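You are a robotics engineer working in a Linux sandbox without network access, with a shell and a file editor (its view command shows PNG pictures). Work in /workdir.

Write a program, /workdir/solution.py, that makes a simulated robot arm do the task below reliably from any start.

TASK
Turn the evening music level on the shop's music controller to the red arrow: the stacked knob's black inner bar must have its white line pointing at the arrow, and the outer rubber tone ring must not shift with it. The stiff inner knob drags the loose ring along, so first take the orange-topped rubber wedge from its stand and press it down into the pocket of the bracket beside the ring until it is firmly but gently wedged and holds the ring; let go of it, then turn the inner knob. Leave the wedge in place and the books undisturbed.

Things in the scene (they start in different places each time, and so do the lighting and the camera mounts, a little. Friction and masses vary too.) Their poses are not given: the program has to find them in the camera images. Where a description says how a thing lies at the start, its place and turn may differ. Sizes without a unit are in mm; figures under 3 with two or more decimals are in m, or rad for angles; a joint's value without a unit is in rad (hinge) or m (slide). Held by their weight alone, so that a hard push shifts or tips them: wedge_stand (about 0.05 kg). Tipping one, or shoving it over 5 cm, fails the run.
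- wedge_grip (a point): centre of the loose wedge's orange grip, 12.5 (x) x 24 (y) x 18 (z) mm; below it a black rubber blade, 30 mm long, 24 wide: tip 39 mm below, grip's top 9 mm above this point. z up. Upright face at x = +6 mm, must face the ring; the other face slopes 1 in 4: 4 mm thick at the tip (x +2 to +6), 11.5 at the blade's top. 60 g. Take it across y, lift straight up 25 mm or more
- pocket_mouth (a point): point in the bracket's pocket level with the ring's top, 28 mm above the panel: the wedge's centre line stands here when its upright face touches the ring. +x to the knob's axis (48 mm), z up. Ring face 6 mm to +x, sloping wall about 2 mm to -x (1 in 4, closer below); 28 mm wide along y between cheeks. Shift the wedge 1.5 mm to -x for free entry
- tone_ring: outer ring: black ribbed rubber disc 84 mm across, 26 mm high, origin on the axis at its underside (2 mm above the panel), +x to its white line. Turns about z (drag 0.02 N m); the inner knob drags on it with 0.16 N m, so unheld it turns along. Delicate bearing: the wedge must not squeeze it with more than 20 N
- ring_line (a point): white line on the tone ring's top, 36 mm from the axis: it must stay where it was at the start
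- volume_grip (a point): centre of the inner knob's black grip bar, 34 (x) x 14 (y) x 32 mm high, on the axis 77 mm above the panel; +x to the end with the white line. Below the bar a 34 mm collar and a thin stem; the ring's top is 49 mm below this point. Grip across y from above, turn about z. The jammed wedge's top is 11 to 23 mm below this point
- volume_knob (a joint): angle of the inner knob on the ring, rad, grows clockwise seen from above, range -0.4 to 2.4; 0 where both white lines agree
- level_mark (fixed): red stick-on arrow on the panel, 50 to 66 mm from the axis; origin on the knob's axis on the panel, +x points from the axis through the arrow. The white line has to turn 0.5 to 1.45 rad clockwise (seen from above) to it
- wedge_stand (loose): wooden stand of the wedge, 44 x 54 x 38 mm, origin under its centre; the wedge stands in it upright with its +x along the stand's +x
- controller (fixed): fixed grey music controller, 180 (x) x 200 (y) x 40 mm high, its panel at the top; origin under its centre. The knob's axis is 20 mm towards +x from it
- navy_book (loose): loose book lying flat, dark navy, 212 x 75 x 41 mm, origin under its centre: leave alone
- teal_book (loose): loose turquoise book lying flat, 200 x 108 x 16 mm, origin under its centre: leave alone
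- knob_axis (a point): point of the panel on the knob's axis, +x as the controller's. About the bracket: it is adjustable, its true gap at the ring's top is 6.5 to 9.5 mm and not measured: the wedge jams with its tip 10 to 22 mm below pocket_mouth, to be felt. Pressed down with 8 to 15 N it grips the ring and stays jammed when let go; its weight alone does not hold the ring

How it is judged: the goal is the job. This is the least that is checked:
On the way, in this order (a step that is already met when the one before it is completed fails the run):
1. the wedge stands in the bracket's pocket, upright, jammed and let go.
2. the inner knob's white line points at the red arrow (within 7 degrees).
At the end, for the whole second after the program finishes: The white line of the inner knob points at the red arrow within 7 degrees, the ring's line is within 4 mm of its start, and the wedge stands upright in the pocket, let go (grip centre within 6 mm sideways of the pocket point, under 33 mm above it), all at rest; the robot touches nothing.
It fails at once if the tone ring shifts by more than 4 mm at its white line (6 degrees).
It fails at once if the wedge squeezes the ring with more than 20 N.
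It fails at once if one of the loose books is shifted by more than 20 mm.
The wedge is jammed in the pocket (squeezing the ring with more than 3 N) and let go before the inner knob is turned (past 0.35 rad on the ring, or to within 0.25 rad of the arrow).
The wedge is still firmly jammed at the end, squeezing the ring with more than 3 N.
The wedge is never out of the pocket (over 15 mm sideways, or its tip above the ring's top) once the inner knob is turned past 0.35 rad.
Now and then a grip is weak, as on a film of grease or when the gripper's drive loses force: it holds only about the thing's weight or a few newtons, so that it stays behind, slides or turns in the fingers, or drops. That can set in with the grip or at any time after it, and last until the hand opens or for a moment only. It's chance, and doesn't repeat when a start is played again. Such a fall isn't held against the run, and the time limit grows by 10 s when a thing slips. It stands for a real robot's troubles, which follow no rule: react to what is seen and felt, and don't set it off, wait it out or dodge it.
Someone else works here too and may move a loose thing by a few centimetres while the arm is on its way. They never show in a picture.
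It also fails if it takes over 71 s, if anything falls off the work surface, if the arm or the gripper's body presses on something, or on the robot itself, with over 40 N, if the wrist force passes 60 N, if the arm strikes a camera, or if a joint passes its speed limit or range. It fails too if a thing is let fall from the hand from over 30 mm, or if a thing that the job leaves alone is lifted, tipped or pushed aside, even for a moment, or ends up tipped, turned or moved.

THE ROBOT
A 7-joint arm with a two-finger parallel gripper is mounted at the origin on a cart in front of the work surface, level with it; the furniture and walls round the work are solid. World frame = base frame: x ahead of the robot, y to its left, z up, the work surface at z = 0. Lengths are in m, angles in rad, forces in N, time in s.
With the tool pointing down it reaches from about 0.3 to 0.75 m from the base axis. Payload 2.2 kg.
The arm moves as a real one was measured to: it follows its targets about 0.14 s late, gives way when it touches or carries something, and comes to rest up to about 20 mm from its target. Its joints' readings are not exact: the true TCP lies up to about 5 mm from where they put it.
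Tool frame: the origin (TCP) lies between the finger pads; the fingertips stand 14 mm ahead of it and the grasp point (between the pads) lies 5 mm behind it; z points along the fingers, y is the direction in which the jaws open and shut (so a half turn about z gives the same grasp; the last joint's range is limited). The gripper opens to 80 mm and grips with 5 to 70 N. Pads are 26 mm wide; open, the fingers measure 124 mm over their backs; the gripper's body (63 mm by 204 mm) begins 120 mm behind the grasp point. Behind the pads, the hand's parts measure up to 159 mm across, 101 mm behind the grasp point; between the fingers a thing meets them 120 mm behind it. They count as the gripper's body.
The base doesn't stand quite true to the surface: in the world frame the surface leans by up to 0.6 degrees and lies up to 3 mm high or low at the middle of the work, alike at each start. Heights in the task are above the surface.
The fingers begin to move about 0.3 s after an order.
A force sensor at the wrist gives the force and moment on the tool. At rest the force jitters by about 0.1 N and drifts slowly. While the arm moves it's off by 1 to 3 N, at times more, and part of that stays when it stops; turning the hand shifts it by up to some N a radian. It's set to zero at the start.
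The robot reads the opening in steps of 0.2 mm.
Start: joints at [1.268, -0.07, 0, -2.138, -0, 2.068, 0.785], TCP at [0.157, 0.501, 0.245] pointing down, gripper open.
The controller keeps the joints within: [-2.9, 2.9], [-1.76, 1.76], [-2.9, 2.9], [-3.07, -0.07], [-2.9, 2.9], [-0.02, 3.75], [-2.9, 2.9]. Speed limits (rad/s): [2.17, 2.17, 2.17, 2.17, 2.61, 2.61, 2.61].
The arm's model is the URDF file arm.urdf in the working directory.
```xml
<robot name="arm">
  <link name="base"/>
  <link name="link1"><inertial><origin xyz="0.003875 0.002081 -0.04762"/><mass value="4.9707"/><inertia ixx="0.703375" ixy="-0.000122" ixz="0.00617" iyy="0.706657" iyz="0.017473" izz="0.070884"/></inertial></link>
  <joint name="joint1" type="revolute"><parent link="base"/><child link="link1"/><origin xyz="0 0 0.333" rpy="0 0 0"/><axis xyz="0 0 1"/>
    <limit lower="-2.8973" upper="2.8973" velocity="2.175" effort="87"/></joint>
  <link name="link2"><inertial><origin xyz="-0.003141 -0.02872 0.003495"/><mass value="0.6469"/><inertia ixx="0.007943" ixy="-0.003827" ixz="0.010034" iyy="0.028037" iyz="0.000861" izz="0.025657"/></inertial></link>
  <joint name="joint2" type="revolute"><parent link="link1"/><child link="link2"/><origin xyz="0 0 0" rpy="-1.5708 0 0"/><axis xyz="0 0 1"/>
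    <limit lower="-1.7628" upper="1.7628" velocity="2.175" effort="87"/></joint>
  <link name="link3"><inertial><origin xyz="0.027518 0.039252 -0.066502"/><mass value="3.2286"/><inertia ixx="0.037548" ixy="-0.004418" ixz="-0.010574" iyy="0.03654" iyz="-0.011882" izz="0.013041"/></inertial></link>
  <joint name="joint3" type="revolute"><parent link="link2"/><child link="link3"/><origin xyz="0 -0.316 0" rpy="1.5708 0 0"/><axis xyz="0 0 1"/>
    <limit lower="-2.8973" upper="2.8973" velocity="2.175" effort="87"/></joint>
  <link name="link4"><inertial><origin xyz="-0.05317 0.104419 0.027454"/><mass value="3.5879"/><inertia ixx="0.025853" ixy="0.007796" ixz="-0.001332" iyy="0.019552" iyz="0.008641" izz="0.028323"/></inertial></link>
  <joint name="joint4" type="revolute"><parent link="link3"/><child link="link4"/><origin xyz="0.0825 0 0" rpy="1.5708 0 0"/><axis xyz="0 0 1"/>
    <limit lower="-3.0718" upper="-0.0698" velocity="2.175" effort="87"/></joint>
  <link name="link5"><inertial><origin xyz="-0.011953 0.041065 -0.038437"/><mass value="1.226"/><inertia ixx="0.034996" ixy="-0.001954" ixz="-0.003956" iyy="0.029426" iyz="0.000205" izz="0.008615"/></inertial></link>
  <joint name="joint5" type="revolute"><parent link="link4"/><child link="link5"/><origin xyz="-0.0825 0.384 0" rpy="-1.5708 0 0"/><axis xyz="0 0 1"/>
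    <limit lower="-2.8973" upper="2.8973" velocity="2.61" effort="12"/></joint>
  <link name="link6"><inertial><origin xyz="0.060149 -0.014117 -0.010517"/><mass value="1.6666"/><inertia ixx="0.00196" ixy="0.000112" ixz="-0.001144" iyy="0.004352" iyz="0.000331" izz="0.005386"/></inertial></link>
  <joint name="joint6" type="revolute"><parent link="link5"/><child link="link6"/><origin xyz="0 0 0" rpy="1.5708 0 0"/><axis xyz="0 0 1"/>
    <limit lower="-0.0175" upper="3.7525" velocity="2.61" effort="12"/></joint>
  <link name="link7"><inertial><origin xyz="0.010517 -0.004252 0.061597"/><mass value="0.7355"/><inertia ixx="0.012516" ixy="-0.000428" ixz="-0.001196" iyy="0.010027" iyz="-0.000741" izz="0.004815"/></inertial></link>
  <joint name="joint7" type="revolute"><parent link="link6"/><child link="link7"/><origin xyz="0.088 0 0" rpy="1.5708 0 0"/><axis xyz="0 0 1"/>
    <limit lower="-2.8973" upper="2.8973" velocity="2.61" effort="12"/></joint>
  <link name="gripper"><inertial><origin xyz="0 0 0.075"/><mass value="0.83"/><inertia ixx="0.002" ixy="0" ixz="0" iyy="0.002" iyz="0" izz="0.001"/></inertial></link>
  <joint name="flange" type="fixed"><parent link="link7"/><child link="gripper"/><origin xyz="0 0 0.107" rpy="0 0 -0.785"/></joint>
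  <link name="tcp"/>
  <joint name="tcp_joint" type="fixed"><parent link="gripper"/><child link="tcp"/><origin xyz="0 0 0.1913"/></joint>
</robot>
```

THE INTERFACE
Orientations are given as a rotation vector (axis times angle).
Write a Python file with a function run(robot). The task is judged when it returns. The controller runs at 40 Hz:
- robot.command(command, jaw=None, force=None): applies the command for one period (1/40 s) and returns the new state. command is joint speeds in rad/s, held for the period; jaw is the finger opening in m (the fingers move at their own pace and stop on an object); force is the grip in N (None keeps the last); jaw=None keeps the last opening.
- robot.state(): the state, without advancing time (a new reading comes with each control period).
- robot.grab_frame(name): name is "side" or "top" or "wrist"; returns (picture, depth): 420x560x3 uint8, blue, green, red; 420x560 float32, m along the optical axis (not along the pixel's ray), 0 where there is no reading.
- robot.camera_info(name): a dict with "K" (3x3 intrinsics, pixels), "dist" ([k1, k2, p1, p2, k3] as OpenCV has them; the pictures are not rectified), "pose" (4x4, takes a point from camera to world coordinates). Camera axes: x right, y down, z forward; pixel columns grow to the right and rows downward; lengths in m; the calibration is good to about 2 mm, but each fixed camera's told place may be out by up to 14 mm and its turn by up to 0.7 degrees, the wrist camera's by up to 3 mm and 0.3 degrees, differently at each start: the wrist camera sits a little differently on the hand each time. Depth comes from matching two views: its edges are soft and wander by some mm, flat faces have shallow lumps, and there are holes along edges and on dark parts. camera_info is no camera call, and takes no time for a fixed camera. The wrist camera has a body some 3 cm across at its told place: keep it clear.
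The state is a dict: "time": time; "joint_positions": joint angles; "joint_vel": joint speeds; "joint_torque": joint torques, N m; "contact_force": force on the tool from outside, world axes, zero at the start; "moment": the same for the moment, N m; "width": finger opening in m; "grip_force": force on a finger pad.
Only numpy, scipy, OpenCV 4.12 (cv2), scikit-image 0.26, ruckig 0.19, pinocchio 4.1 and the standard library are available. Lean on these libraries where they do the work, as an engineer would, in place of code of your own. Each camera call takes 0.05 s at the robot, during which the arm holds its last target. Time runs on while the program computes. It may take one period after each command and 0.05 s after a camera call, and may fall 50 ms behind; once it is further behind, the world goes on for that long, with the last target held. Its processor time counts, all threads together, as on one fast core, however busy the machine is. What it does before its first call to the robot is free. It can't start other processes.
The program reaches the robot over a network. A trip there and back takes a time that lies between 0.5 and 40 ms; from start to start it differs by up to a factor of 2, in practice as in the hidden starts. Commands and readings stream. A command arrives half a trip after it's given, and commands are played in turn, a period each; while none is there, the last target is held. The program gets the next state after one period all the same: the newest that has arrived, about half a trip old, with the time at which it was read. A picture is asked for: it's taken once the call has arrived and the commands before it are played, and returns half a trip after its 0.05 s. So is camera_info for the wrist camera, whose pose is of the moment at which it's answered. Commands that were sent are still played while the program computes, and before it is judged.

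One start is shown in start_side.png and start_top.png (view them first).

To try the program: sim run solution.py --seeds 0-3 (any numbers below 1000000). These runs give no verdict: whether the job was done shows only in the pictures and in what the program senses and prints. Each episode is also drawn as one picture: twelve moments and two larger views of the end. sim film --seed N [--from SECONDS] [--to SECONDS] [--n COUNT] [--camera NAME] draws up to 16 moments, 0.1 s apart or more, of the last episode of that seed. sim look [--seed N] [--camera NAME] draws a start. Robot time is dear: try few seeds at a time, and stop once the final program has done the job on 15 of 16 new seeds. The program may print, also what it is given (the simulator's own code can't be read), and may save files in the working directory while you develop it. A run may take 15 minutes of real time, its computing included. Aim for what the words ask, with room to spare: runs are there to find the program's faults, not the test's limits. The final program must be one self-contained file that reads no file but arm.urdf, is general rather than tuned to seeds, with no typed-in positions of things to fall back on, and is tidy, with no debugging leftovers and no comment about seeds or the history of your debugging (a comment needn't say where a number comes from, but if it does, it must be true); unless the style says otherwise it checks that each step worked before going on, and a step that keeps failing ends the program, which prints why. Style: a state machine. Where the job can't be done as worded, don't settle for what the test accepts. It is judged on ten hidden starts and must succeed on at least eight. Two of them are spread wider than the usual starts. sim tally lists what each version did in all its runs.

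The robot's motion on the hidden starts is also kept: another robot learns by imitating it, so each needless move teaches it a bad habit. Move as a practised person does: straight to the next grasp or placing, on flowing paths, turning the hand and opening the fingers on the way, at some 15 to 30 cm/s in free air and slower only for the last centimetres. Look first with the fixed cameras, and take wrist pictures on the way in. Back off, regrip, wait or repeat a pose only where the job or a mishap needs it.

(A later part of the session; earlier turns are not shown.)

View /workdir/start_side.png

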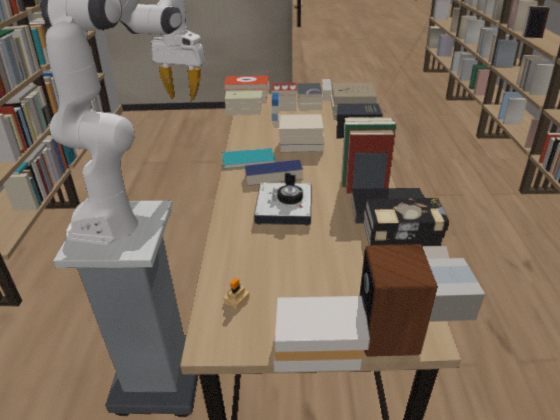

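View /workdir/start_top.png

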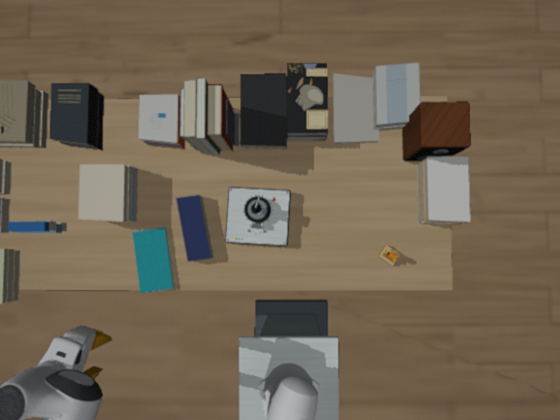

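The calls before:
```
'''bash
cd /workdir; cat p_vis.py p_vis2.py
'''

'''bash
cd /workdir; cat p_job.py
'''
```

```text
# ---------------------------------------------------------------- seeing

PANEL_HEIGHT = 40 * MM
RING_TOP = 28 * MM  # above the panel
RING_RADIUS = 42 * MM
BAR_TOP = 93 * MM  # above the panel
POCKET_RADIUS = 48 * MM
STAND_HEIGHT = 38 * MM
STAND_GRIP_HEIGHT = 60 * MM  # grip centre of a wedge in its stand, above the surface
GRIP_HALF = np.array([6.25, 12.0, 9.0]) * MM
GRIP_BEVEL = 1.6 * MM
GRIP_CORNERS = np.array([(GRIP_HALF - GRIP_BEVEL * (1 - face)) * (x, y, z)
                         for face in np.eye(3) for x in (-1, 1) for y in (-1, 1) for z in (-1, 1)])
BLADE_EDGE = np.array([6.0, 0.0, -39.0]) * MM  # lower edge of the wedge's upright face
FINGER_HALF_WIDTH, FINGER_TIP = 13 * MM, 14 * MM


@dataclass
class Grip:
    """The wedge's orange grip in the world, and how far its outline was from the fitted one."""
    centre: np.ndarray
    yaw: float
    misfit: float


@dataclass
class Held:
    """The wedge between the fingers, in the hand's frame (z up, x towards the camera)."""
    centre: np.ndarray
    pitch: float


@dataclass
class Fallen:
    """A wedge lying flat: its grip's centre, and its attitude as turns about z, y and z again."""
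    centre: np.ndarray
    yaw: float
    pitch: float
    spin: float


class Camera:
    def __init__(self, robot, name):
        self.robot, self.name = robot, name
        info = robot.camera_info(name)
        self.matrix, self.distortion, self.pose = info["K"], info["dist"], info["pose"]
        pixels = np.mgrid[:420, :560][::-1].reshape(2, -1).T.astype(np.float32)
        flat = cv2.undistortPoints(pixels[:, None], self.matrix, self.distortion).reshape(420, 560, 2)
        self.rays = np.dstack([flat, np.ones((420, 560), np.float32)])

    def grab(self, pose):
        return View(self, *self.robot.grab_frame(self.name), pose)


class View:
    """One picture with depth, and the camera's pose in the frame that results are wanted in."""

    def __init__(self, camera, picture, depth, pose):
        self.camera, self.picture, self.depth, self.pose = camera, picture, depth, pose
        self.eye = pose[:3, 3]
        self.rays = cv2.transform(camera.rays, pose[:3, :3])
        self.points = self.rays * np.where(depth > 0, depth, np.float32("nan"))[..., None] + self.eye.astype(np.float32)
        self.height = np.ascontiguousarray(self.points[..., 2])
        self.grey = cv2.cvtColor(picture, cv2.COLOR_BGR2GRAY).astype(np.float32)

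    def orange(self):
        """Wrist view: strong light bleaches orange to the fingers' yellow, so yellow counts only off the fingers."""
        picture = cv2.medianBlur(self.picture, 3)
        blue, green, red = cv2.split(picture.astype(np.float32))
        plain = (red > 1.62 * green + 2) & (green > 1.12 * blue) & (red > 38)
        fingers = (self.depth < 0.2) & (np.abs(self.camera.rays[..., 0]) > 0.085)
        bleached = cv2.inRange(cv2.cvtColor(picture, cv2.COLOR_BGR2HSV), (4, 145, 185), (28, 255, 255)) > 0
        return np.uint8(plain | (bleached & ~fingers))

    def distance(self, point):
        """Level distance of each pixel's point from the given one."""
        return cv2.magnitude(self.points[..., 0] - np.float32(point[0]), self.points[..., 1] - np.float32(point[1]))

    def on_level(self, rays, z):
        return self.eye + rays * (z - self.eye[2]) / rays[..., 2:]

    def sample(self, image, points):
        """The image's values where a 2-D array of points appears; NaN outside the picture."""
        local = transform(np.linalg.inv(self.pose), points)
        flat = local[..., :2] / local[..., 2:]
        r2 = np.minimum((flat**2).sum(-1, keepdims=True), 1.5)
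        k1, k2, _, _, k3 = self.camera.distortion
        matrix = self.camera.matrix
        pixels = flat * (1 + r2 * (k1 + r2 * (k2 + r2 * k3))) * np.diag(matrix)[:2] + matrix[:2, 2]
        return cv2.remap(image, pixels.astype(np.float32), None, cv2.INTER_LINEAR, borderValue=np.nan)


def blobs(mask, least):
    count, labels, stats, _ = cv2.connectedComponentsWithStats(mask)
    return [labels == i for i in range(1, count) if stats[i, cv2.CC_STAT_AREA] >= least]


def polar_grid(centre, angles, radii):
    directions = np.stack([np.cos(angles), np.sin(angles), 0 * angles], -1)
    return centre + directions[:, None] * radii[None, :, None]


def annulus(inner, outer):
    reach = int(outer) + 1
    radius = np.hypot(*np.mgrid[-reach:reach + 1, -reach:reach + 1])
    kernel = ((radius >= inner) & (radius <= outer)).astype(np.float32)
    return kernel / kernel.sum()


def mount_error(view):
    """How far the fingers appear from where they are, from a view in the tool frame."""
    band = view.points[(np.abs(view.height + 40 * MM) < 15 * MM) & (np.abs(view.points[..., 1]) < 0.08)]
    fingers = band[band[:, 1] > 0], band[band[:, 1] < 0]
    if min(map(len, fingers)) < 500:
        raise StepFailed("the wrist camera doesn't show the fingers")
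    front = np.mean([np.percentile(f[:, 0], 90) for f in fingers])
    middle = (np.percentile(fingers[0][:, 1], 10) + np.percentile(fingers[1][:, 1], 90)) / 2
    return np.array([front - FINGER_HALF_WIDTH, middle, 0.0])


def work_heights(view):
    """Heights above the work surface in the top view; NaN outside the arm's reach."""
    radius = view.distance((0, 0))
    inside = (radius > 0.27) & (radius < 0.85) & (view.points[..., 0] > 0.2)
    flat = view.points[inside & (np.abs(view.height) < 0.03)][::5]
    rows = np.c_[flat[:, :2], np.ones(len(flat))]
    plane = np.array([0.0, 0.0, np.median(flat[:, 2])])
    for limit in (10 * MM, 5 * MM):
        near = np.abs(rows @ plane - flat[:, 2]) < limit
        plane = np.linalg.lstsq(rows[near], flat[near, 2], rcond=None)[0]
    return np.where(inside, view.height - view.points[..., :2] @ plane[:2] - plane[2], np.nan)


def spot_wedge(view, heights):
    """Rough centre and yaw of the orange grip in the top view: a small patch that stands free."""
    hsv = cv2.cvtColor(view.picture, cv2.COLOR_BGR2HSV)
    mask = cv2.inRange(hsv, (5, 145, 70), (28, 255, 255)) * ~((heights < 0.04) | (heights > 0.09))
    best, best_score = None, 0.0
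    for blob in blobs(mask, 5):
        if blob.sum() > 120 or not np.isfinite(heights[blob]).any():
            continue
        z = np.nanmax(view.height[blob])
        points = view.on_level(view.rays[blob], z)
        centre = points.mean(0)
        around = np.abs(view.distance(centre) - 0.05) < 0.01
        free = np.mean(heights[around] < np.nanmax(heights[blob]) - 5 * MM)
        spread, axes = np.linalg.eigh(np.cov(points[:, :2].T))
        score = free**4 * (hsv[..., 1][blob] - 130.0).sum() * (np.sqrt(spread[1]) < 12 * MM)
        if score > best_score:
            centre[2] = np.nanmax(heights[blob])
            best, best_score = (centre, wrap(bearing(axes[:, 0]), np.pi)), score
    if best is None:
        raise StepFailed("the top camera doesn't show the wedge")
    return best


def spot_controller(view, heights):
    """Rough point of the panel on the knob's axis, and the controller's yaw, from the top view."""
    scale = view.camera.matrix[0, 0] / (view.eye[2] - PANEL_HEIGHT)
    saturation = cv2.cvtColor(view.picture, cv2.COLOR_BGR2HSV)[..., 1]
    level = np.abs(heights - PANEL_HEIGHT) < 12 * MM
    panel = (level & (saturation < 60) & (view.grey > 70)).astype(np.float32)
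    ring = ((heights > PANEL_HEIGHT + 12 * MM) & (heights < 0.14)).astype(np.float32)
    score = cv2.filter2D(ring, -1, annulus(0, 0.04 * scale)) * cv2.filter2D(panel, -1, annulus(0.05 * scale, 0.068 * scale))
    pixel = np.unravel_index(score.argmax(), score.shape)
    if score[pixel] < 0.3:
        raise StepFailed("the top camera doesn't show the knob")
    near = view.distance(view.points[pixel] if view.depth[pixel] > 0 else view.on_level(view.rays[pixel], 0.1)) < 0.17
    z = np.median(view.height[near & (panel > 0)])
    axis = view.on_level(view.rays[pixel], z + RING_TOP)
    body = max(blobs(np.uint8(near & (panel > 0)), 1), key=np.sum)
    centre, _, degrees = cv2.minAreaRect(view.on_level(view.rays[body], z)[:, :2].astype(np.float32))
    forward = bearing(axis[:2] - centre)
    return np.r_[axis[:2], PANEL_HEIGHT], forward + wrap(np.radians(degrees) - forward, np.pi / 2)


def find_axis(view, guess):
    """Point of the panel on the knob's axis, from the rim of the grey disc on the ring's top."""
    distance = view.distance(guess)
    panel = view.height[(distance < 0.075) & (np.abs(view.height - guess[2]) < 12 * MM)]
    if len(panel) < 500:
        return None
    z = np.median(panel)
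    top = view.height[(distance < 0.05) & (np.abs(view.height - z - RING_TOP) < 4 * MM)]
    if len(top) < 500:
        return None
    z = np.median(top)

    steps = np.arange(-90, 91, 1.5) * MM
    grid = np.stack(np.meshgrid(steps + guess[0], steps + guess[1], [z], indexing="ij"), -1)[:, :, 0]
    rise = view.sample(view.height, grid) - z
    score = cv2.filter2D(np.float32(np.abs(rise) < 5 * MM), -1, annulus(20, 27)) \
        + cv2.filter2D(np.float32(rise < -14 * MM), -1, annulus(29, 33))
    centre = grid[np.unravel_index(score.argmax(), score.shape)]

    angles = np.radians(np.arange(0, 360, 3))
    for reach in (4.0, 2.5):
        radii = (30 + np.arange(-reach, reach + 0.1, 0.25)) * MM
        grid = polar_grid(centre, angles, radii)
        shade = view.sample(view.grey, grid)
        hidden = (view.sample(view.height, grid) > z + 5 * MM).any(1)
        fall = np.maximum(shade[:, :-1] - shade[:, 1:], 0) ** 2
        good = ~hidden & (shade[:, :3].mean(1) > 1.35 * shade[:, -3:].mean(1) + 4)
        if good.sum() < 35:
            return None
        edge = fall[good] @ (radii[1:] + radii[:-1]) / 2 / fall[good].sum(1)
        rows = np.c_[np.cos(angles[good]), np.sin(angles[good]), np.ones(good.sum())]
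        fit = least_squares(lambda p: rows @ p - edge / MM, [0, 0, 30.0], lambda p: rows, loss="cauchy", f_scale=0.3)
        centre = centre + np.r_[fit.x[:2], 0] * MM
    if np.median(np.abs(fit.fun)) > 0.5:
        return None
    return centre - RING_TOP * UP


def find_pocket_yaw(view, axis):
    """Direction from the pocket to the axis: the line of symmetry of the bracket's top."""
    distance = view.distance(axis)
    rise = view.height - axis[2]
    points = view.points[(distance > 46 * MM) & (distance < 70 * MM) & (np.abs(rise - RING_TOP + 2 * MM) < 6 * MM)] - axis
    if len(points) < 150:
        return None
    yaw = bearing(-np.median(points, axis=0))
    for _ in range(3):
        along, across = points @ heading(yaw), points @ heading(yaw + np.pi / 2)
        inside = (along < -46 * MM) & (np.abs(across) < 28 * MM)
        if inside.sum() < 150:
            return None
        left, right = np.percentile(across[inside], [4, 96])
        yaw += (left + right) / 2 / np.median(along[inside])
    return square_to_panel(view, axis, yaw) if 28 * MM < right - left < 42 * MM else None


def square_to_panel(view, axis, yaw):
    """Sharpens the bracket's direction with the panel's edges, to which it stands square."""
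    along = np.arange(-50, 51, 2) * MM
    slopes = []
    for turn, reach in ((0.0, 66 * MM), (np.pi / 2, 96 * MM), (-np.pi / 2, 96 * MM)):
        out = reach + np.arange(-6, 6, 0.25) * MM
        grid = axis + along[:, None, None] * heading(yaw + turn + np.pi / 2) + out[None, :, None] * heading(yaw + turn)
        fall = np.maximum(-np.diff(np.log(view.sample(view.grey, grid) + 10), axis=1), 0) ** 3 + 1e-12
        edge = fall @ out[1:] / fall.sum(1)
        half = len(along) // 2
        slopes.extend((edge[half:] - edge[:-half]) / (along[half:] - along[:-half]))
    slopes = np.array(slopes)
    slopes = slopes[np.abs(slopes) < 0.07]
    return yaw - np.median(slopes) if len(slopes) > 20 else yaw


def find_panel_slope(view, axis):
    """The panel's rise per unit of x and of y, as this view has it."""
    distance = view.distance(axis)
    points = view.points[(distance > 50 * MM) & (distance < 90 * MM) & (np.abs(view.height - axis[2]) < 2.5 * MM)][::3] - axis
    plane = np.linalg.lstsq(np.c_[points[:, :2], np.ones(len(points))], points[:, 2], rcond=None)[0]
    return np.r_[np.clip(plane[:2], -0.025, 0.025), 0.0]


def find_arrow(view, axis):
    blue, green, red = cv2.split(view.picture.astype(np.int16))
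    mask = (2 * red > 3 * green + 20) & (4 * blue > 3 * green - 20) & (np.abs(view.height - axis[2]) < 10 * MM)
    points = view.on_level(view.rays[mask], axis[2]) - axis
    points = points[np.abs(np.linalg.norm(points, axis=1) - 58 * MM) < 12 * MM]
    points = points[np.linalg.norm(points - np.median(points, axis=0), axis=1) < 13 * MM] if len(points) else points
    return bearing(points.mean(0)) if len(points) > 40 else None


def find_line(view, centre, inner, outer):
    """Bearing of a white line that runs outwards from the centre on a black top."""
    angles = np.radians(np.arange(0, 360, 2))
    radii = np.arange(inner, outer, 0.5 * MM)
    grid = polar_grid(centre, angles, radii)
    side = np.stack([-np.sin(angles), np.cos(angles), 0 * angles], -1)[:, None] * 3.8 * MM
    middle, left, right = (view.sample(view.grey, grid + k * side) + 10 for k in (0, 1, -1))
    score = np.nan_to_num(np.log(middle / np.maximum(left, right))).mean(1)
    if score.max() < 0.35:
        return None
    angle = angles[score.argmax()]
    offsets = np.arange(-4.5, 4.6, 0.25) * MM
    strip = centre + radii[:, None, None] * heading(angle) + offsets[None, :, None] * heading(angle + np.pi / 2)
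    shade = view.sample(view.grey, strip)
    black = np.maximum(shade[:, :6].mean(1), shade[:, -6:].mean(1))[:, None]
    weight = np.clip(shade - black - 12, 0, 25) + 1e-6  # capped, so that white counts the same in light and shadow
    across = weight @ offsets / weight.sum(1)
    return wrap(angle + np.arctan(np.median(across / radii))) if np.isfinite(across).all() else None


def find_bar_yaw(view, axis):
    top = axis + BAR_TOP * UP - (BAR_TOP - RING_TOP) * find_panel_slope(view, axis)
    return find_line(view, top, 8 * MM, 15 * MM)


def find_ring_yaw(view, axis):
    return find_line(view, axis + RING_TOP * UP, 33 * MM, 39 * MM)


def orange_patch(view, guess, reach):
    """The largest patch of orange near a point."""
    mask = cv2.morphologyEx(view.orange(), cv2.MORPH_OPEN, np.ones((3, 3), np.uint8))
    found = []
    for blob in blobs(mask, 120):
        points = view.points[blob & (view.depth > 0)]
        if len(points) > 60 and np.linalg.norm(np.median(points, axis=0) - guess) < reach and np.ptp(np.percentile(points, [10, 90], axis=0), axis=0).max() < 35 * MM:
            found.append(blob)
    return max(found, key=np.sum, default=None)


def find_standing_grip(view, guess, reach=0.1):
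    """The upright wedge's grip: a box fitted to the orange outline."""
    blob = orange_patch(view, guess, reach)
    if blob is None:
        return None
    points = view.points[blob & (view.depth > 0)]
    top = points[points[:, 2] > np.percentile(points[:, 2], 90) - 1.5 * MM]
    z = np.median(top[:, 2])
    contour = max(cv2.findContours(np.uint8(blob), cv2.RETR_EXTERNAL, cv2.CHAIN_APPROX_NONE)[0], key=len)[:, 0]
    outline = view.on_level(view.rays[contour[:, 1], contour[:, 0]], z)[:, :2]

    def misfit(p):
        corners = GRIP_CORNERS @ pin.rpy.rpyToMatrix(0, 0, p[2]).T + [p[0] * MM, p[1] * MM, z - GRIP_HALF[2]]
        flat = view.on_level(corners - view.eye, z)[:, :2]
        hull = flat[cv2.convexHull(np.float32(flat), returnPoints=False)[:, 0]]
        edges = np.roll(hull, -1, 0) - hull
        normals = edges[:, ::-1] * [1, -1] / np.linalg.norm(edges, axis=1, keepdims=True)
        return (outline @ normals.T - (hull * normals).sum(1)).max(1) / MM + 0.3

    yaw = bearing(np.linalg.eigh(np.cov(top[:, :2].T))[1][:, 0])
    fit = least_squares(misfit, np.r_[top[:, :2].mean(0) / MM, yaw], loss="soft_l1", f_scale=0.5, x_scale=[1, 1, 0.1], xtol=1e-5, ftol=1e-3)
    return Grip(np.r_[fit.x[:2] * MM, z - GRIP_HALF[2]], wrap(fit.x[2], np.pi), np.mean(np.abs(fit.fun)) * MM)


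def find_held_wedge(view):
    """The held wedge, from a view in the hand's frame.

    Seen between the fingers, the grip's top, the orange face's lower edge and the blade's tip are
    three level edges; with the depth on the top they fix the wedge in the plane of the pads."""
    blob = orange_patch(view, np.zeros(3), 30 * MM)
    if blob is None:
        return None
    points = view.points[cv2.erode(np.uint8(blob), np.ones((5, 5), np.uint8)).astype(bool) & (view.depth > 0)]
    if len(points) < 100:
        return None
    top = points[points[:, 2] > np.percentile(points[:, 2], 90) - 1.2 * MM]
    z = np.median(top[:, 2])
    flat = view.on_level(view.rays[blob], z)
    y = np.mean(np.percentile(flat[flat[:, 0] < np.percentile(flat[:, 0], 50), 1], [3, 97]))

    xs = np.arange(-35, 45, 0.1) * MM
    grid = np.stack(np.meshgrid(xs, y + np.arange(-6, 6.1, 1) * MM, [z], indexing="ij"), -1)[:, :, 0]
    red = view.sample(view.picture[..., 2].astype(np.float32), grid).mean(1)
    orange = np.flatnonzero(view.sample(blob.astype(np.float32), grid).mean(1) > 0.5)
    if len(orange) < 80:
        return None
    back, front = orange[0], orange[-1]
    black = np.median(red[front + 12:front + 28])
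    beyond = np.flatnonzero(red[front + 28:] > black + 14)
    if not len(beyond):
        return None
    tip = front + 28 + beyond[0]

    def sharpest(index):
        step = np.diff(red[index - 10:index + 11]) ** 2
        return step @ xs[index - 10:index + 10] / step.sum() + 0.05 * MM

    seen = np.array([xs[back], sharpest(front), sharpest(tip)])
    shoulder = GRIP_HALF * [-1, 0, 1] - GRIP_BEVEL * UP
    edges = np.array([shoulder, -shoulder, BLADE_EDGE])

    def misfit(p):
        rotation, centre = pin.rpy.rpyToMatrix(0, p[2], 0), np.array([p[0] * MM, y, p[1] * MM])
        shown = view.on_level(edges @ rotation.T + centre - view.eye, z)[:, 0]
        rise = np.median((top - centre) @ rotation[:, 2]) - GRIP_HALF[2]
        return np.r_[(shown - seen) * [0.7, 1, 1], rise] / MM

    fit = least_squares(misfit, [seen[0] / MM + 6, z / MM - 9, 0.0], x_scale=[1, 1, 0.03])
    LOG('heldfit', fit.x, fit.fun)
    return Held(np.array([fit.x[0] * MM, y, fit.x[1] * MM]), fit.x[2]) if np.abs(fit.fun).max() < 0.8 else None


def find_fallen_wedge(view, guess):
    """The blade shows which way the wedge points; the kink where it meets the grip, which face is the sloping one."""
    blob = orange_patch(view, guess, 0.06)
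    if blob is None:
        return None
    z = np.nanpercentile(view.height[blob], 70)
    flat = view.on_level(view.rays, z)
    grip = flat[blob & (view.height > z - 3 * MM)].mean(0)
    dark = (view.picture.max(2) < 62) & (np.linalg.norm(flat - grip, axis=2) < 44 * MM) & ~(np.abs(view.height - z + 4 * MM) > 7 * MM)
    blade = max(blobs(np.uint8(dark & ~blob), 150), key=np.sum, default=None)
    if blade is None:
        return None
    outline = flat[blade | (blob & (view.height > z - 5 * MM))]
    pointing = bearing(flat[blade].mean(0) - grip)
    along, across, _ = ((outline - grip) @ pin.rpy.rpyToMatrix(0, 0, pointing)).T
    stations = np.arange(-5, 35, 2) * MM
    cuts = [across[np.abs(along - station) < MM] for station in stations]
    LOG('fallen', grip, pointing, [(round(c.min() * 1e3, 1), round(c.max() * 1e3, 1)) for c in cuts if len(c)])
    if min(map(len, cuts)) < 3:
        return None
    right, left = np.array([(cut.min(), cut.max()) for cut in cuts]).T

    if np.median(left - right) < 16 * MM:
        on_grip = stations < 8 * MM
        kinks = [np.polyfit(stations[on_grip], edge[on_grip], 1)[0] - np.polyfit(stations[~on_grip], edge[~on_grip], 1)[0]
                 for edge in (left, -right)]
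        LOG('kinks', kinks)
        upright_side = 1 if kinks[0] < kinks[1] else -1
        pointing += np.arctan(np.polyfit(stations, left if upright_side > 0 else right, 1)[0])
        return Fallen(grip - GRIP_HALF[1] * UP, pointing, -np.pi / 2, upright_side * np.pi / 2)

    if not 20 * MM < np.median(left - right) < 30 * MM:
        return None
    along, across, rise = ((view.points[blade | blob] - grip) @ pin.rpy.rpyToMatrix(0, 0, pointing)).T
    parts = [(np.abs(across) < 8 * MM) & (along > low * MM) & (along < high * MM) for low, high in ((-5, 5), (13, 33))]
    if min(part.sum() for part in parts) < 40:
        return None
    grip_slope, blade_slope = (np.polyfit(along[part], rise[part], 1)[0] for part in parts)
    LOG('slopes', grip_slope, blade_slope)
    centre = grip - GRIP_HALF[0] * UP
    if grip_slope - blade_slope > 0.125:
        return Fallen(centre, pointing, -np.pi / 2 - np.arctan(blade_slope + 0.25), np.pi)
    return Fallen(centre, pointing, -np.pi / 2 - np.arctan(blade_slope), 0.0)


def find_empty_stand(view, last):
    """Where the grip would be with the wedge back in its stand, from the rim round the stand's slot."""
    level = last.centre[2] - STAND_GRIP_HEIGHT + STAND_HEIGHT
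    mask = np.uint8((np.abs(view.height - level) < 4 * MM) & (view.distance(last.centre) < 80 * MM))
    for blob in blobs(cv2.morphologyEx(mask, cv2.MORPH_CLOSE, np.ones((7, 7), np.uint8)), 200):
        centre, size, degrees = cv2.minAreaRect(np.float32(view.points[blob & (mask > 0)][:, :2]))
        LOG('stand', centre, size, degrees)
        if 18 * MM < min(size) < 31 * MM < max(size) < 45 * MM:
            yaw = np.radians(degrees + (90 if size[0] > size[1] else 0))
            return Grip(np.r_[centre, last.centre[2]], last.yaw + wrap(yaw - last.yaw, np.pi), 0.0)
    return None
```

```text
# ---------------------------------------------------------------- the job

GRIP_FORCE = 40.0
PRESS_FORCE = 13.2
RING_LEAN = 1.0  # towards the ring, so that the bracket's wall doesn't take the load alone
WORKING_FORCE = 8.0  # to and fro along the pocket, to work the wedge home
WEDGE_OPENING, BAR_OPENING = 48 * MM, 36 * MM
WEDGE_HOLD = 4.5 * MM  # TCP above the grip's centre: the fingertips stay clear of the bracket
BAR_HOLD = 84 * MM  # TCP above the panel: the fingertips stay above the collar and the wedge
CLEAR_OF_WEDGE = 35 * MM  # TCP above the grip's centre with the fingertips over its top
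HAND_CLEARANCE = 0.16  # TCP height at which the empty hand passes over the knob
CARRY_HEIGHT = 0.187  # and at which the carried wedge does
ENTRY_SHIFT = 1.5 * MM
KNOB_SPEED = 0.7  # the knob drags harder on the ring when turned fast
TRIAL_TURN = 0.06
WIND_UP = 0.015  # the bar trails the turning hand by this angle
AIM_TOLERANCE = 0.07
RING_TOLERANCE = 4 * MM / (36 * MM)
LEAN_BACK = -0.15  # the hand's pitch that keeps the camera off tall things behind the wedge
TRIES = 4


def raised(pose):
    return np.r_[pose[:2], CARRY_HEIGHT, pose[3:]]


class Job:
    """The state machine: each step is a method that returns the next step, or None at the end."""

    def __init__(self, robot, model):
        self.arm = Arm(robot, model)
        self.top, self.wrist = Camera(robot, "top"), Camera(robot, "wrist")
        self.mount = np.linalg.inv(self.arm.tcp()) @ self.wrist.pose
        self.failures = Counter()
        self.grip = self.stand = self.held = self.place = None
        self.axis = self.pocket_yaw = self.slope = None
        self.arrow_yaw = self.bar_yaw = self.ring_yaw = self.first_ring_yaw = None
        self.mouth_height = self.tall_things = None
        self.rocks = 4
        self.ring_holds = False

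    def run(self):
        step = self.survey
        while step is not None:
            LOG('STEP', step.__name__)
            step = step()

    def again(self, step, why):
        """Counts a mishap and hands back the step that mends it, unless it keeps happening."""
        self.failures[why] += 1
        if self.failures[why] >= TRIES:
            raise StepFailed(f"{why}, {TRIES} times")
        print(f"Trying again: {why}.")
        return step

    # ---- senses

    def look(self):
        """A wrist view in the world frame, placed by the joint readings before and after the call."""
        before = self.arm.state
        frame = self.arm.robot.grab_frame("wrist")
        after = self.arm.robot.state()
        share = 1 - CAMERA_TIME / max(after["time"] - before["time"], CAMERA_TIME)
        q = (1 - share) * before["joint_positions"] + share * after["joint_positions"]
        return View(self.wrist, *frame, self.arm.tcp(q) @ self.mount)

    def in_hand(self, view):
        pose = np.vstack([HAND_DOWN @ self.mount[:3], self.mount[3]])
        return find_held_wedge(View(self.wrist, view.picture, view.depth, pose))

    def refresh_axis(self, view):
        axis = find_axis(view, self.axis)
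        LOG('axis', axis)
        if axis is not None:
            self.axis = axis
        return axis is not None

    def wedge_gone(self, view=None):
        """Whether the fingers have closed on nothing, or the view shows no orange between them."""
        return self.arm.width < 15 * MM or (view is not None and orange_patch(view, self.arm.tcp()[:3, 3], 30 * MM) is None)

    def pocket_offset(self, grip):
        """The grip's centre from the pocket's mouth, in the pocket's axes."""
        mouth = self.axis - POCKET_RADIUS * heading(self.pocket_yaw) + RING_TOP * UP
        return (grip.centre - mouth) @ pin.rpy.rpyToMatrix(0, 0, self.pocket_yaw)

    def in_pocket(self, grip):
        offset = self.pocket_offset(grip)
        return np.hypot(*offset[:2]) < 6 * MM and 12 * MM < offset[2] < 33 * MM

    # ---- moves

    def close_fingers(self):
        """Ends the present move while the fingers close; True once they bear on something."""
        arm = self.arm
        arm.jaw, arm.grip = 0.0, GRIP_FORCE
        gripped = arm.wait_for(lambda: arm.state["grip_force"] > 0.8 * GRIP_FORCE, 1.3)
        arm.run()
        arm.wait(0.05)
        return gripped

    def open_fingers(self, opening):
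        arm = self.arm
        free = min(arm.width + 8 * MM, opening - 2 * MM)
        arm.jaw = opening
        if not arm.wait_for(lambda: arm.width > free, 1.5):
            raise StepFailed("the fingers don't open")

    def rise_to(self, height):
        if self.arm.goal[2] < height:
            self.arm.shift((height - self.arm.goal[2]) * UP)

    def over_wedge(self, above):
        """The hand's pose so far above the standing wedge's grip."""
        camera = self.grip.centre + self.mount[0, 3] * heading(self.grip.yaw)
        cramped = np.sum(np.linalg.norm((self.tall_things - camera)[:, :2], axis=1) < 45 * MM) > 5
        return hand_pose(self.grip.centre + above * UP, self.grip.yaw, LEAN_BACK if cramped else 0.0)

    def entry_pose(self, above):
        """The hand's pose that holds the wedge square to the ring, its tip so far above the pocket's mouth."""
        edge = self.held.centre + pin.rpy.rpyToMatrix(0, self.held.pitch, 0) @ BLADE_EDGE
        goal = self.axis - (RING_RADIUS + ENTRY_SHIFT) * heading(self.pocket_yaw) + (RING_TOP + above) * UP
        pitch = -self.held.pitch - self.slope
        return hand_pose(goal - pin.rpy.rpyToMatrix(0, pitch, self.pocket_yaw) @ edge, self.pocket_yaw, pitch)

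    # ---- steps

    def survey(self):
        self.mount[:3, 3] -= mount_error(self.wrist.grab(self.mount))
        view = self.top.grab(self.top.pose)
        heights = work_heights(view)
        self.axis, self.pocket_yaw = spot_controller(view, heights)
        tall = (heights > 0.17) & (view.points[..., 0] > 0.45)
        self.tall_things = view.points[tall]
        top, yaw = spot_wedge(view, heights)
        self.grip = self.stand = Grip(np.r_[top[:2], STAND_GRIP_HEIGHT], yaw, np.inf)
        return self.reach_wedge

    def reach_wedge(self):
        arm = self.arm
        arm.jaw = WEDGE_OPENING
        self.rise_to(HAND_CLEARANCE)
        arm.move(self.over_wedge(HAND_CLEARANCE - self.grip.centre[2]), overlap=0.2)
        arm.move(self.over_wedge(CLEAR_OF_WEDGE + 5 * MM), 0.9, overlap=0.4)
        arm.run(0.55)
        grip = find_standing_grip(self.look(), self.grip.centre)
        LOG('grip', grip)
        if grip is None:
            arm.stop()
            self.grip.centre[:2] -= 35 * MM * heading(self.grip.yaw)[:2]
            return self.again(self.reach_wedge, "the wedge wasn't under the hand")
        if abs(grip.centre[2] - STAND_GRIP_HEIGHT) > 12 * MM:
            return self.again(self.seek_wedge, "the wedge isn't standing in its stand")
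        self.grip = grip
        arm.move(self.over_wedge(CLEAR_OF_WEDGE), 0.55)
        return self.grasp_wedge

    def grasp_wedge(self):
        """From just above the wedge: a last look, then down round it."""
        arm = self.arm
        arm.run(0.15)
        grip = find_standing_grip(self.look(), self.grip.centre)
        LOG('grip', grip)
        if grip is None:
            return self.again(self.reach_wedge, "the wedge wasn't under the hand")
        moved = np.linalg.norm((grip.centre - arm.goal[:3])[:2]) > 6 * MM or abs(grip.yaw - arm.goal[3]) > 0.2
        self.grip = grip
        if moved or grip.misfit > 1.0 * MM:
            arm.move(self.over_wedge(CLEAR_OF_WEDGE))
            return self.again(self.grasp_wedge, "the wedge wasn't where it was last seen")
        arm.tare()
        arm.move(self.over_wedge(WEDGE_HOLD), 0.65)
        if not arm.run(0.25, unless=lambda: arm.force[2] > 7):
            arm.stop()
            arm.shift(CLEAR_OF_WEDGE * UP)
            return self.again(self.grasp_wedge, "the fingers came down on something")
        if not self.close_fingers() or not 18 * MM < arm.width < 26 * MM:
            self.open_fingers(WEDGE_OPENING)
            arm.shift((CLEAR_OF_WEDGE - WEDGE_HOLD) * UP)
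            return self.again(self.grasp_wedge, "the fingers didn't grip the wedge")
        self.stand = grip
        return self.carry_wedge

    def carry_wedge(self):
        """Up out of the stand and over to the robot's side of the pocket, from where the bracket is in view."""
        arm = self.arm
        self.rise_to(CARRY_HEIGHT)
        hover = self.axis - (POCKET_RADIUS + 12 * MM) * heading(self.pocket_yaw)
        arm.move(hand_pose(np.r_[hover[:2], CARRY_HEIGHT], self.pocket_yaw, arm.goal[4]), 0.9, overlap=0.52)
        if not arm.run(0.12, unless=self.wedge_gone):
            return self.again(self.seek_wedge, "the wedge slipped out of the fingers")
        view = self.look()
        if self.wedge_gone(view):
            return self.again(self.seek_wedge, "the wedge slipped out of the fingers")
        if not self.refresh_axis(view):
            return self.again(self.carry_wedge, "the ring wasn't seen")
        found = [find(view, self.axis) for find in (find_pocket_yaw, find_arrow, find_bar_yaw, find_ring_yaw)]
        LOG('found', found)
        if None in found:
            return self.again(self.carry_wedge, "the bracket, the arrow or a white line wasn't seen")
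        self.pocket_yaw, self.arrow_yaw, self.bar_yaw, self.ring_yaw = found
        if self.first_ring_yaw is None:
            self.first_ring_yaw = self.ring_yaw
        self.slope = find_panel_slope(view, self.axis) @ heading(self.pocket_yaw)
        self.held = self.in_hand(view)
        if self.held is None or abs(self.held.pitch) > 0.3:
            return self.again(self.carry_wedge, "the wedge doesn't hang upright in the fingers")
        arm.move(self.entry_pose(8 * MM), 0.85)
        return self.aim_wedge

    def aim_wedge(self):
        """Just above the pocket: wedge and ring in one picture, so that the camera's errors cancel."""
        arm = self.arm
        if not arm.run(unless=self.wedge_gone):
            return self.again(self.seek_wedge, "the wedge slipped out of the fingers")
        view = self.look()
        if self.wedge_gone(view):
            return self.again(self.seek_wedge, "the wedge slipped out of the fingers")
        self.refresh_axis(view)
        self.held = self.in_hand(view) or self.held
        error = self.entry_pose(8 * MM) - arm.goal
        LOG('aim', error * 1e3, self.slope)
        if np.linalg.norm(error[:3]) > 3 * MM or abs(error[4]) > 0.03:
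            arm.move(self.entry_pose(8 * MM))
            return self.again(self.aim_wedge, "the wedge shifted in the fingers")
        self.mouth_height = self.entry_pose(0.0)[2]
        arm.move(self.entry_pose(4 * MM), 0.35)
        arm.run(0.25)
        arm.tare()
        return self.lower_wedge

    def depth(self):
        """How far the held wedge's tip is below the pocket's mouth."""
        return self.mouth_height - self.arm.tcp()[2, 3]

    def lower_wedge(self):
        arm = self.arm
        speed, inside = 0.0, self.depth() > 3 * MM
        while arm.force[2] < 3.0:
            speed = min(speed + 0.1 * DT, 0.02)
            arm.base[2] -= speed * DT
            if not inside and self.depth() > 3 * MM:
                inside = True
                arm.shift((ENTRY_SHIFT - 0.5 * MM) * heading(self.pocket_yaw), 0.35)
            arm.tick()
            if self.wedge_gone():
                return self.again(self.seek_wedge, "the wedge slipped out of the fingers")
            if self.depth() > 25.5 * MM:
                return self.again(self.seek_wedge, "the wedge slid in the fingers")
        LOG('touch', self.depth(), arm.force)
        if self.depth() < 7 * MM:
            arm.stop()
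            grip = find_standing_grip(self.look(), arm.goal[:3])
            if grip is not None and self.in_pocket(grip):
                return self.again(self.seek_wedge, "the wedge slid in the fingers")
            arm.shift(10 * MM * UP)
            return self.again(self.aim_wedge, "the wedge met the pocket's rim")
        if self.mouth_height - self.axis[2] - RING_TOP + BLADE_EDGE[2] > 12 * MM:
            return self.again(self.seek_wedge, "the wedge hangs too low in the fingers to be pressed")
        return self.press_wedge

    def press_wedge(self):
        """Presses the wedge in, works it home along the pocket, and lets go while still pressing.

        Taking the load off first would rock the wedge, and that loosens it."""
        arm = self.arm
        arm.stop(soft=True)
        limit = self.depth() + 3.5 * MM
        forward, side = heading(self.pocket_yaw), heading(self.pocket_yaw + np.pi / 2)

        def bear_down(sideways=None):
            arm.push[2] -= DT * np.clip(5 * (PRESS_FORCE - arm.force[2]), -25, 24)
            arm.push += DT * 5 * (arm.force @ forward + RING_LEAN) * forward
            if sideways is None:
                arm.push += DT * 5 * (arm.force @ side) * side
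            extra = side * (sideways or 0.0)
            arm.push += extra
            arm.tick()
            arm.push -= extra
            LOG('press', self.depth() * 1e3, arm.force, arm.push)
            return self.depth() < limit

        for _ in range(round(2.5 / DT)):
            firm = bear_down()
            if not firm or arm.force[2] > PRESS_FORCE - 1.0:
                break
        rocking = WORKING_FORCE * np.sin(np.pi * np.arange(10 * self.rocks) / 10)
        if not (firm and all(bear_down(force) for force in rocking)):
            return self.again(self.seek_wedge, "the wedge slid in the fingers")
        arm.jaw = WEDGE_OPENING
        for _ in range(round(FINGER_DELAY / DT)):
            if not bear_down():
                break
        pressed, depth = arm.force[2], self.depth()
        arm.push, arm.soft = np.zeros(3), False
        self.open_fingers(WEDGE_OPENING)
        arm.move(hand_pose(np.r_[arm.goal[:2], self.axis[2] + BAR_HOLD], self.pocket_yaw), 0.55)
        arm.run(0.15)
        view = self.look()
        self.refresh_axis(view)
        grip = find_standing_grip(view, arm.goal[:3])
        if grip is None or not self.in_pocket(grip):
            return self.again(self.seek_wedge, "the wedge didn't stay in the pocket")
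        self.grip = grip
        seen_depth = -BLADE_EDGE[2] - self.pocket_offset(grip)[2]
        LOG('seated', self.pocket_offset(grip) * 1e3, depth, seen_depth, pressed, grip.misfit)
        if pressed < 10 or seen_depth < depth - 3 * MM:
            return self.again(self.regrasp_in_pocket, "the wedge wasn't pressed home")
        self.ring_yaw = find_ring_yaw(view, self.axis) or self.ring_yaw
        return self.grasp_bar

    def regrasp_in_pocket(self):
        arm = self.arm
        arm.jaw = WEDGE_OPENING
        self.rise_to(self.axis[2] + BAR_HOLD)
        arm.move(hand_pose(np.r_[self.grip.centre[:2], arm.goal[2]], self.pocket_yaw, -self.slope), overlap=0.2)
        arm.shift((self.grip.centre[2] + WEDGE_HOLD - arm.goal[2]) * UP, overlap=0.25)
        arm.run()
        arm.wait(0.2)
        arm.tare()
        if not self.close_fingers() or self.wedge_gone():
            return self.again(self.seek_wedge, "the fingers didn't grip the wedge")
        self.mouth_height = arm.tcp()[2, 3] - BLADE_EDGE[2] - self.pocket_offset(self.grip)[2]
        return self.lower_wedge

    def seek_wedge(self):
        """After a slip: opens the fingers, and finds out where the wedge is."""
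        arm = self.arm
        if arm.time_left > 0:
            arm.brake()
        arm.stop()
        self.open_fingers(WEDGE_OPENING)
        self.rise_to(min(arm.goal[2] + 30 * MM, CARRY_HEIGHT))
        arm.run()
        view = self.look()
        grip = find_standing_grip(view, arm.goal[:3], 0.35)
        LOG('seek', grip)
        if grip is None:
            self.rise_to(CARRY_HEIGHT + 30 * MM)
            arm.shift(-60 * MM * heading(arm.goal[3]), overlap=0.3)
            arm.run()
            return self.again(self.seek_wedge, "the wedge wasn't in view")
        self.grip = grip
        if self.in_pocket(grip):
            return self.regrasp_in_pocket
        offset = grip.centre - self.stand.centre
        if np.hypot(*offset[:2]) < 50 * MM and abs(offset[2]) < 6 * MM:
            return self.reach_wedge
        return self.pick_up_fallen

    def plan_righting(self, fallen):
        """Hand poses to pick the fallen wedge up and to stand it in its stand, sharing the quarter turn."""
        lying = pin.rpy.rpyToMatrix(0, fallen.pitch, fallen.yaw)
        stand_yaw = self.stand.yaw - fallen.spin
        corner = np.array([-FINGER_HALF_WIDTH, 0, -FINGER_TIP])
        for share in (0.5, 0.35, 0.65):
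            lean = share * fallen.pitch
            pick = fallen.centre + 3 * MM * lying[:, 2] - GRIP_HALF[0] * UP - pin.rpy.rpyToMatrix(0, lean, fallen.yaw) @ corner
            place = self.stand.centre + pin.rpy.rpyToMatrix(0, 0, stand_yaw) @ lying.T @ (pick - fallen.centre)
            plans = []
            for at_pick, at_place in product(range(-2, 3), repeat=2):
                if (at_pick - at_place) % 2 == 0:
                    way = -1 if at_pick % 2 else 1
                    plans.append((hand_pose(pick, fallen.yaw + at_pick * np.pi, way * lean),
                                  hand_pose(place, stand_yaw + at_place * np.pi, way * (lean - fallen.pitch))))
            plans.sort(key=lambda plan: abs(plan[0][3] - self.arm.goal[3]) + abs(plan[1][3] - plan[0][3]))
            for first, second in plans:
                if self.arm.can_follow([raised(first), first, raised(first), raised(second), second]):
                    return first, second
        raise StepFailed("the fallen wedge lies where the arm can't set it upright")

    def feel_down(self, lowest):
        """Sinks slowly until the hand meets something or the TCP is at the given height."""
        arm = self.arm
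        arm.tare()
        while arm.force[2] < 3.0 and arm.goal[2] > lowest:
            arm.base[2] -= 0.02 * DT
            arm.tick()
        arm.stop()

    def look_down_on(self, point):
        arm = self.arm
        self.rise_to(HAND_CLEARANCE)
        arm.move(hand_pose(np.r_[point[:2], HAND_CLEARANCE] - 35 * MM * heading(arm.goal[3]), arm.goal[3]), overlap=0.2)
        arm.run()
        return self.look()

    def pick_up_fallen(self):
        arm = self.arm
        stand = find_empty_stand(self.look_down_on(self.stand.centre), self.stand)
        LOG('standpose', stand, self.stand)
        if stand is None:
            raise StepFailed("the wedge has fallen and its stand can't be found")
        self.stand = stand
        fallen = find_fallen_wedge(self.look_down_on(self.grip.centre), self.grip.centre)
        LOG('fallen', fallen)
        if fallen is None:
            raise StepFailed("the fallen wedge doesn't lie flat and free")
        pick, self.place = self.plan_righting(fallen)
        LOG('plan', pick, self.place)
        arm.jaw = BAR_OPENING + 4 * MM
        arm.move(raised(pick))
        arm.run(0.2)
        arm.tare()
        arm.move(pick + [0, 0, 18 * MM, 0, 0], 0.9)
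        if not arm.run(unless=lambda: np.linalg.norm(arm.force) > 12):
            arm.stop()
            arm.move(raised(arm.goal))
            arm.run()
            raise StepFailed("something is in the way of the fallen wedge")
        self.feel_down(pick[2] - 7 * MM)
        LOG('felt', arm.goal - pick, arm.force)
        arm.shift(1 * MM * UP, 0.2)
        if arm.goal[2] < pick[2] + 7 * MM and self.close_fingers() and arm.width > 7 * MM:
            self.place[:3] += (arm.goal[2] - pick[2]) * hand_rotation(self.place) @ hand_rotation(pick)[2]
            return self.stand_wedge_up
        self.back_off()
        return self.again(self.seek_wedge, "the fingers didn't grip the fallen wedge")

    def back_off(self):
        """Opens the tilted hand, draws it back, and turns it upright at a safe height."""
        arm = self.arm
        self.open_fingers(BAR_OPENING + 4 * MM)
        arm.shift(-25 * MM * hand_rotation(arm.goal)[:, 2])
        arm.move(raised(arm.goal), overlap=0.25)
        arm.move(hand_pose(arm.goal[:3], self.stand.yaw), overlap=0.4)
        arm.run()

    def stand_wedge_up(self):
        arm = self.arm
        arm.move(raised(arm.goal))
        arm.move(raised(self.place), overlap=0.3)
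        to_world = pin.rpy.rpyToMatrix(0, 0, self.stand.yaw) * MM
        # The later tries feel round for the slot.
        for x, y in ((0, 0), (4, 0), (-4, 0), (0, 3), (0, -3), (8, 0), (4, 3), (4, -3)):
            arm.move(self.place + np.r_[to_world @ [x, y, 24], 0, 0], 0.6, overlap=0.2)
            if not arm.run(unless=lambda: arm.width < 5 * MM):
                arm.brake()
                self.back_off()
                return self.again(self.seek_wedge, "the wedge slipped out of the fingers")
            self.feel_down(self.place[2])
            LOG('placed', arm.goal - self.place, arm.force)
            if arm.goal[2] < self.place[2] + 8 * MM:
                self.back_off()
                self.grip = self.stand
                return self.reach_wedge
            arm.shift(8 * MM * UP, 0.4)
        raise StepFailed("the wedge won't go back into its stand")

    def grasp_bar(self):
        """Slides the open fingers along the bar; if the wrist couldn't finish the turn, takes it the other way round."""
        arm = self.arm
        yaw = arm.goal[3] + wrap(self.bar_yaw - arm.goal[3], np.pi)
        hold = self.axis + BAR_HOLD * UP
        end = arm.solve(hand_pose(hold, yaw), arm.q, 6)[6] - wrap(self.arrow_yaw - self.bar_yaw)
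        if end > arm.model.upperPositionLimit[6] - 0.06:
            self.rise_to(HAND_CLEARANCE)
            arm.move(hand_pose(np.r_[hold[:2], HAND_CLEARANCE], yaw + np.pi), overlap=0.1)
            arm.move(hand_pose(hold, yaw + np.pi), 0.6, overlap=0.1)
        else:
            arm.move(hand_pose(hold, yaw), 0.75)
        arm.run(0.25)
        if not self.close_fingers() or not 9 * MM < arm.width < 16 * MM:
            self.open_fingers(WEDGE_OPENING)
            return self.again(self.grasp_bar, "the fingers didn't grip the bar")
        arm.stop(soft=True)
        self.bar_yaw = arm.goal[3] + np.pi * round((self.bar_yaw - arm.goal[3]) / np.pi)
        return self.turn_knob if self.ring_holds else self.try_ring

    def turn_by(self, angle, least):
        self.arm.move(self.arm.goal + [0, 0, 0, angle, 0], least)
        self.bar_yaw += angle

    def try_ring(self):
        """Begins the turn gently, and looks whether the ring stays behind."""
        arm = self.arm
        angle = np.sign(wrap(self.arrow_yaw - self.bar_yaw)) * TRIAL_TURN
        self.turn_by(angle, 0.3)
        arm.run()
        view = self.look()
        self.refresh_axis(view)
        ring_yaw = find_ring_yaw(view, self.axis)
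        dragged = 0.0 if ring_yaw is None else wrap(ring_yaw - self.ring_yaw)
        LOG('trial', dragged, 0)
        if dragged / angle > 0.4:
            self.turn_by(-angle, 0.3)
            arm.run()
            self.open_fingers(WEDGE_OPENING)
            arm.stop()
            self.rocks += 2
            return self.again(self.regrasp_in_pocket, "the wedge didn't hold the ring")
        self.ring_holds = True
        return self.turn_knob

    def turn_knob(self):
        arm = self.arm
        width = arm.width
        angle = wrap(self.arrow_yaw - self.bar_yaw)
        self.turn_by(angle + np.sign(angle) * WIND_UP, RAMP_TIME + abs(angle) / KNOB_SPEED)
        if not arm.run(unless=lambda: arm.width > width + 5 * MM):
            arm.brake()
        LOG('turned', arm.force, arm.state['moment'])
        view = self.look()
        self.refresh_axis(view)
        bar_yaw = find_bar_yaw(view, self.axis)
        if bar_yaw is None:
            return self.withdraw
        self.bar_yaw = bar_yaw
        LOG('bar', wrap(self.arrow_yaw - bar_yaw), wrap(bar_yaw - arm.goal[3]))
        if abs(wrap(self.arrow_yaw - bar_yaw)) < AIM_TOLERANCE:
            return self.withdraw
        self.open_fingers(WEDGE_OPENING)
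        arm.stop()
        return self.again(self.grasp_bar, "the bar didn't follow the fingers")

    def withdraw(self):
        arm = self.arm
        self.open_fingers(BAR_OPENING)
        arm.stop()
        arm.shift(55 * MM * UP, 0.7)
        arm.run()
        view = self.look()
        self.refresh_axis(view)
        bar_yaw, ring_yaw = find_bar_yaw(view, self.axis), find_ring_yaw(view, self.axis)
        self.arrow_yaw = find_arrow(view, self.axis) or self.arrow_yaw
        if bar_yaw is None:
            raise StepFailed("the bar's white line can't be seen for the last check")
        self.bar_yaw = bar_yaw
        ring_shift = 0.0 if ring_yaw is None else wrap(ring_yaw - self.first_ring_yaw)
        if abs(ring_shift) > RING_TOLERANCE:
            raise StepFailed(f"the tone ring has shifted by {np.degrees(ring_shift):.1f} degrees")
        miss = wrap(self.arrow_yaw - bar_yaw)
        if abs(miss) > AIM_TOLERANCE:
            arm.jaw = WEDGE_OPENING
            return self.again(self.grasp_bar, "the white line missed the arrow")
        print(f"Done: the line is {np.degrees(miss):.1f} degrees off the arrow, the ring has shifted {np.degrees(ring_shift):.1f}.")
        return None


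def run(robot):
    model = pin.buildModelFromUrdf("arm.urdf")
    job = Job(robot, model)
    try:
        job.run()
    except StepFailed as failure:
        job.arm.stop()
        job.arm.wait(0.3)
        print(f"Stopped: {failure}.")
```

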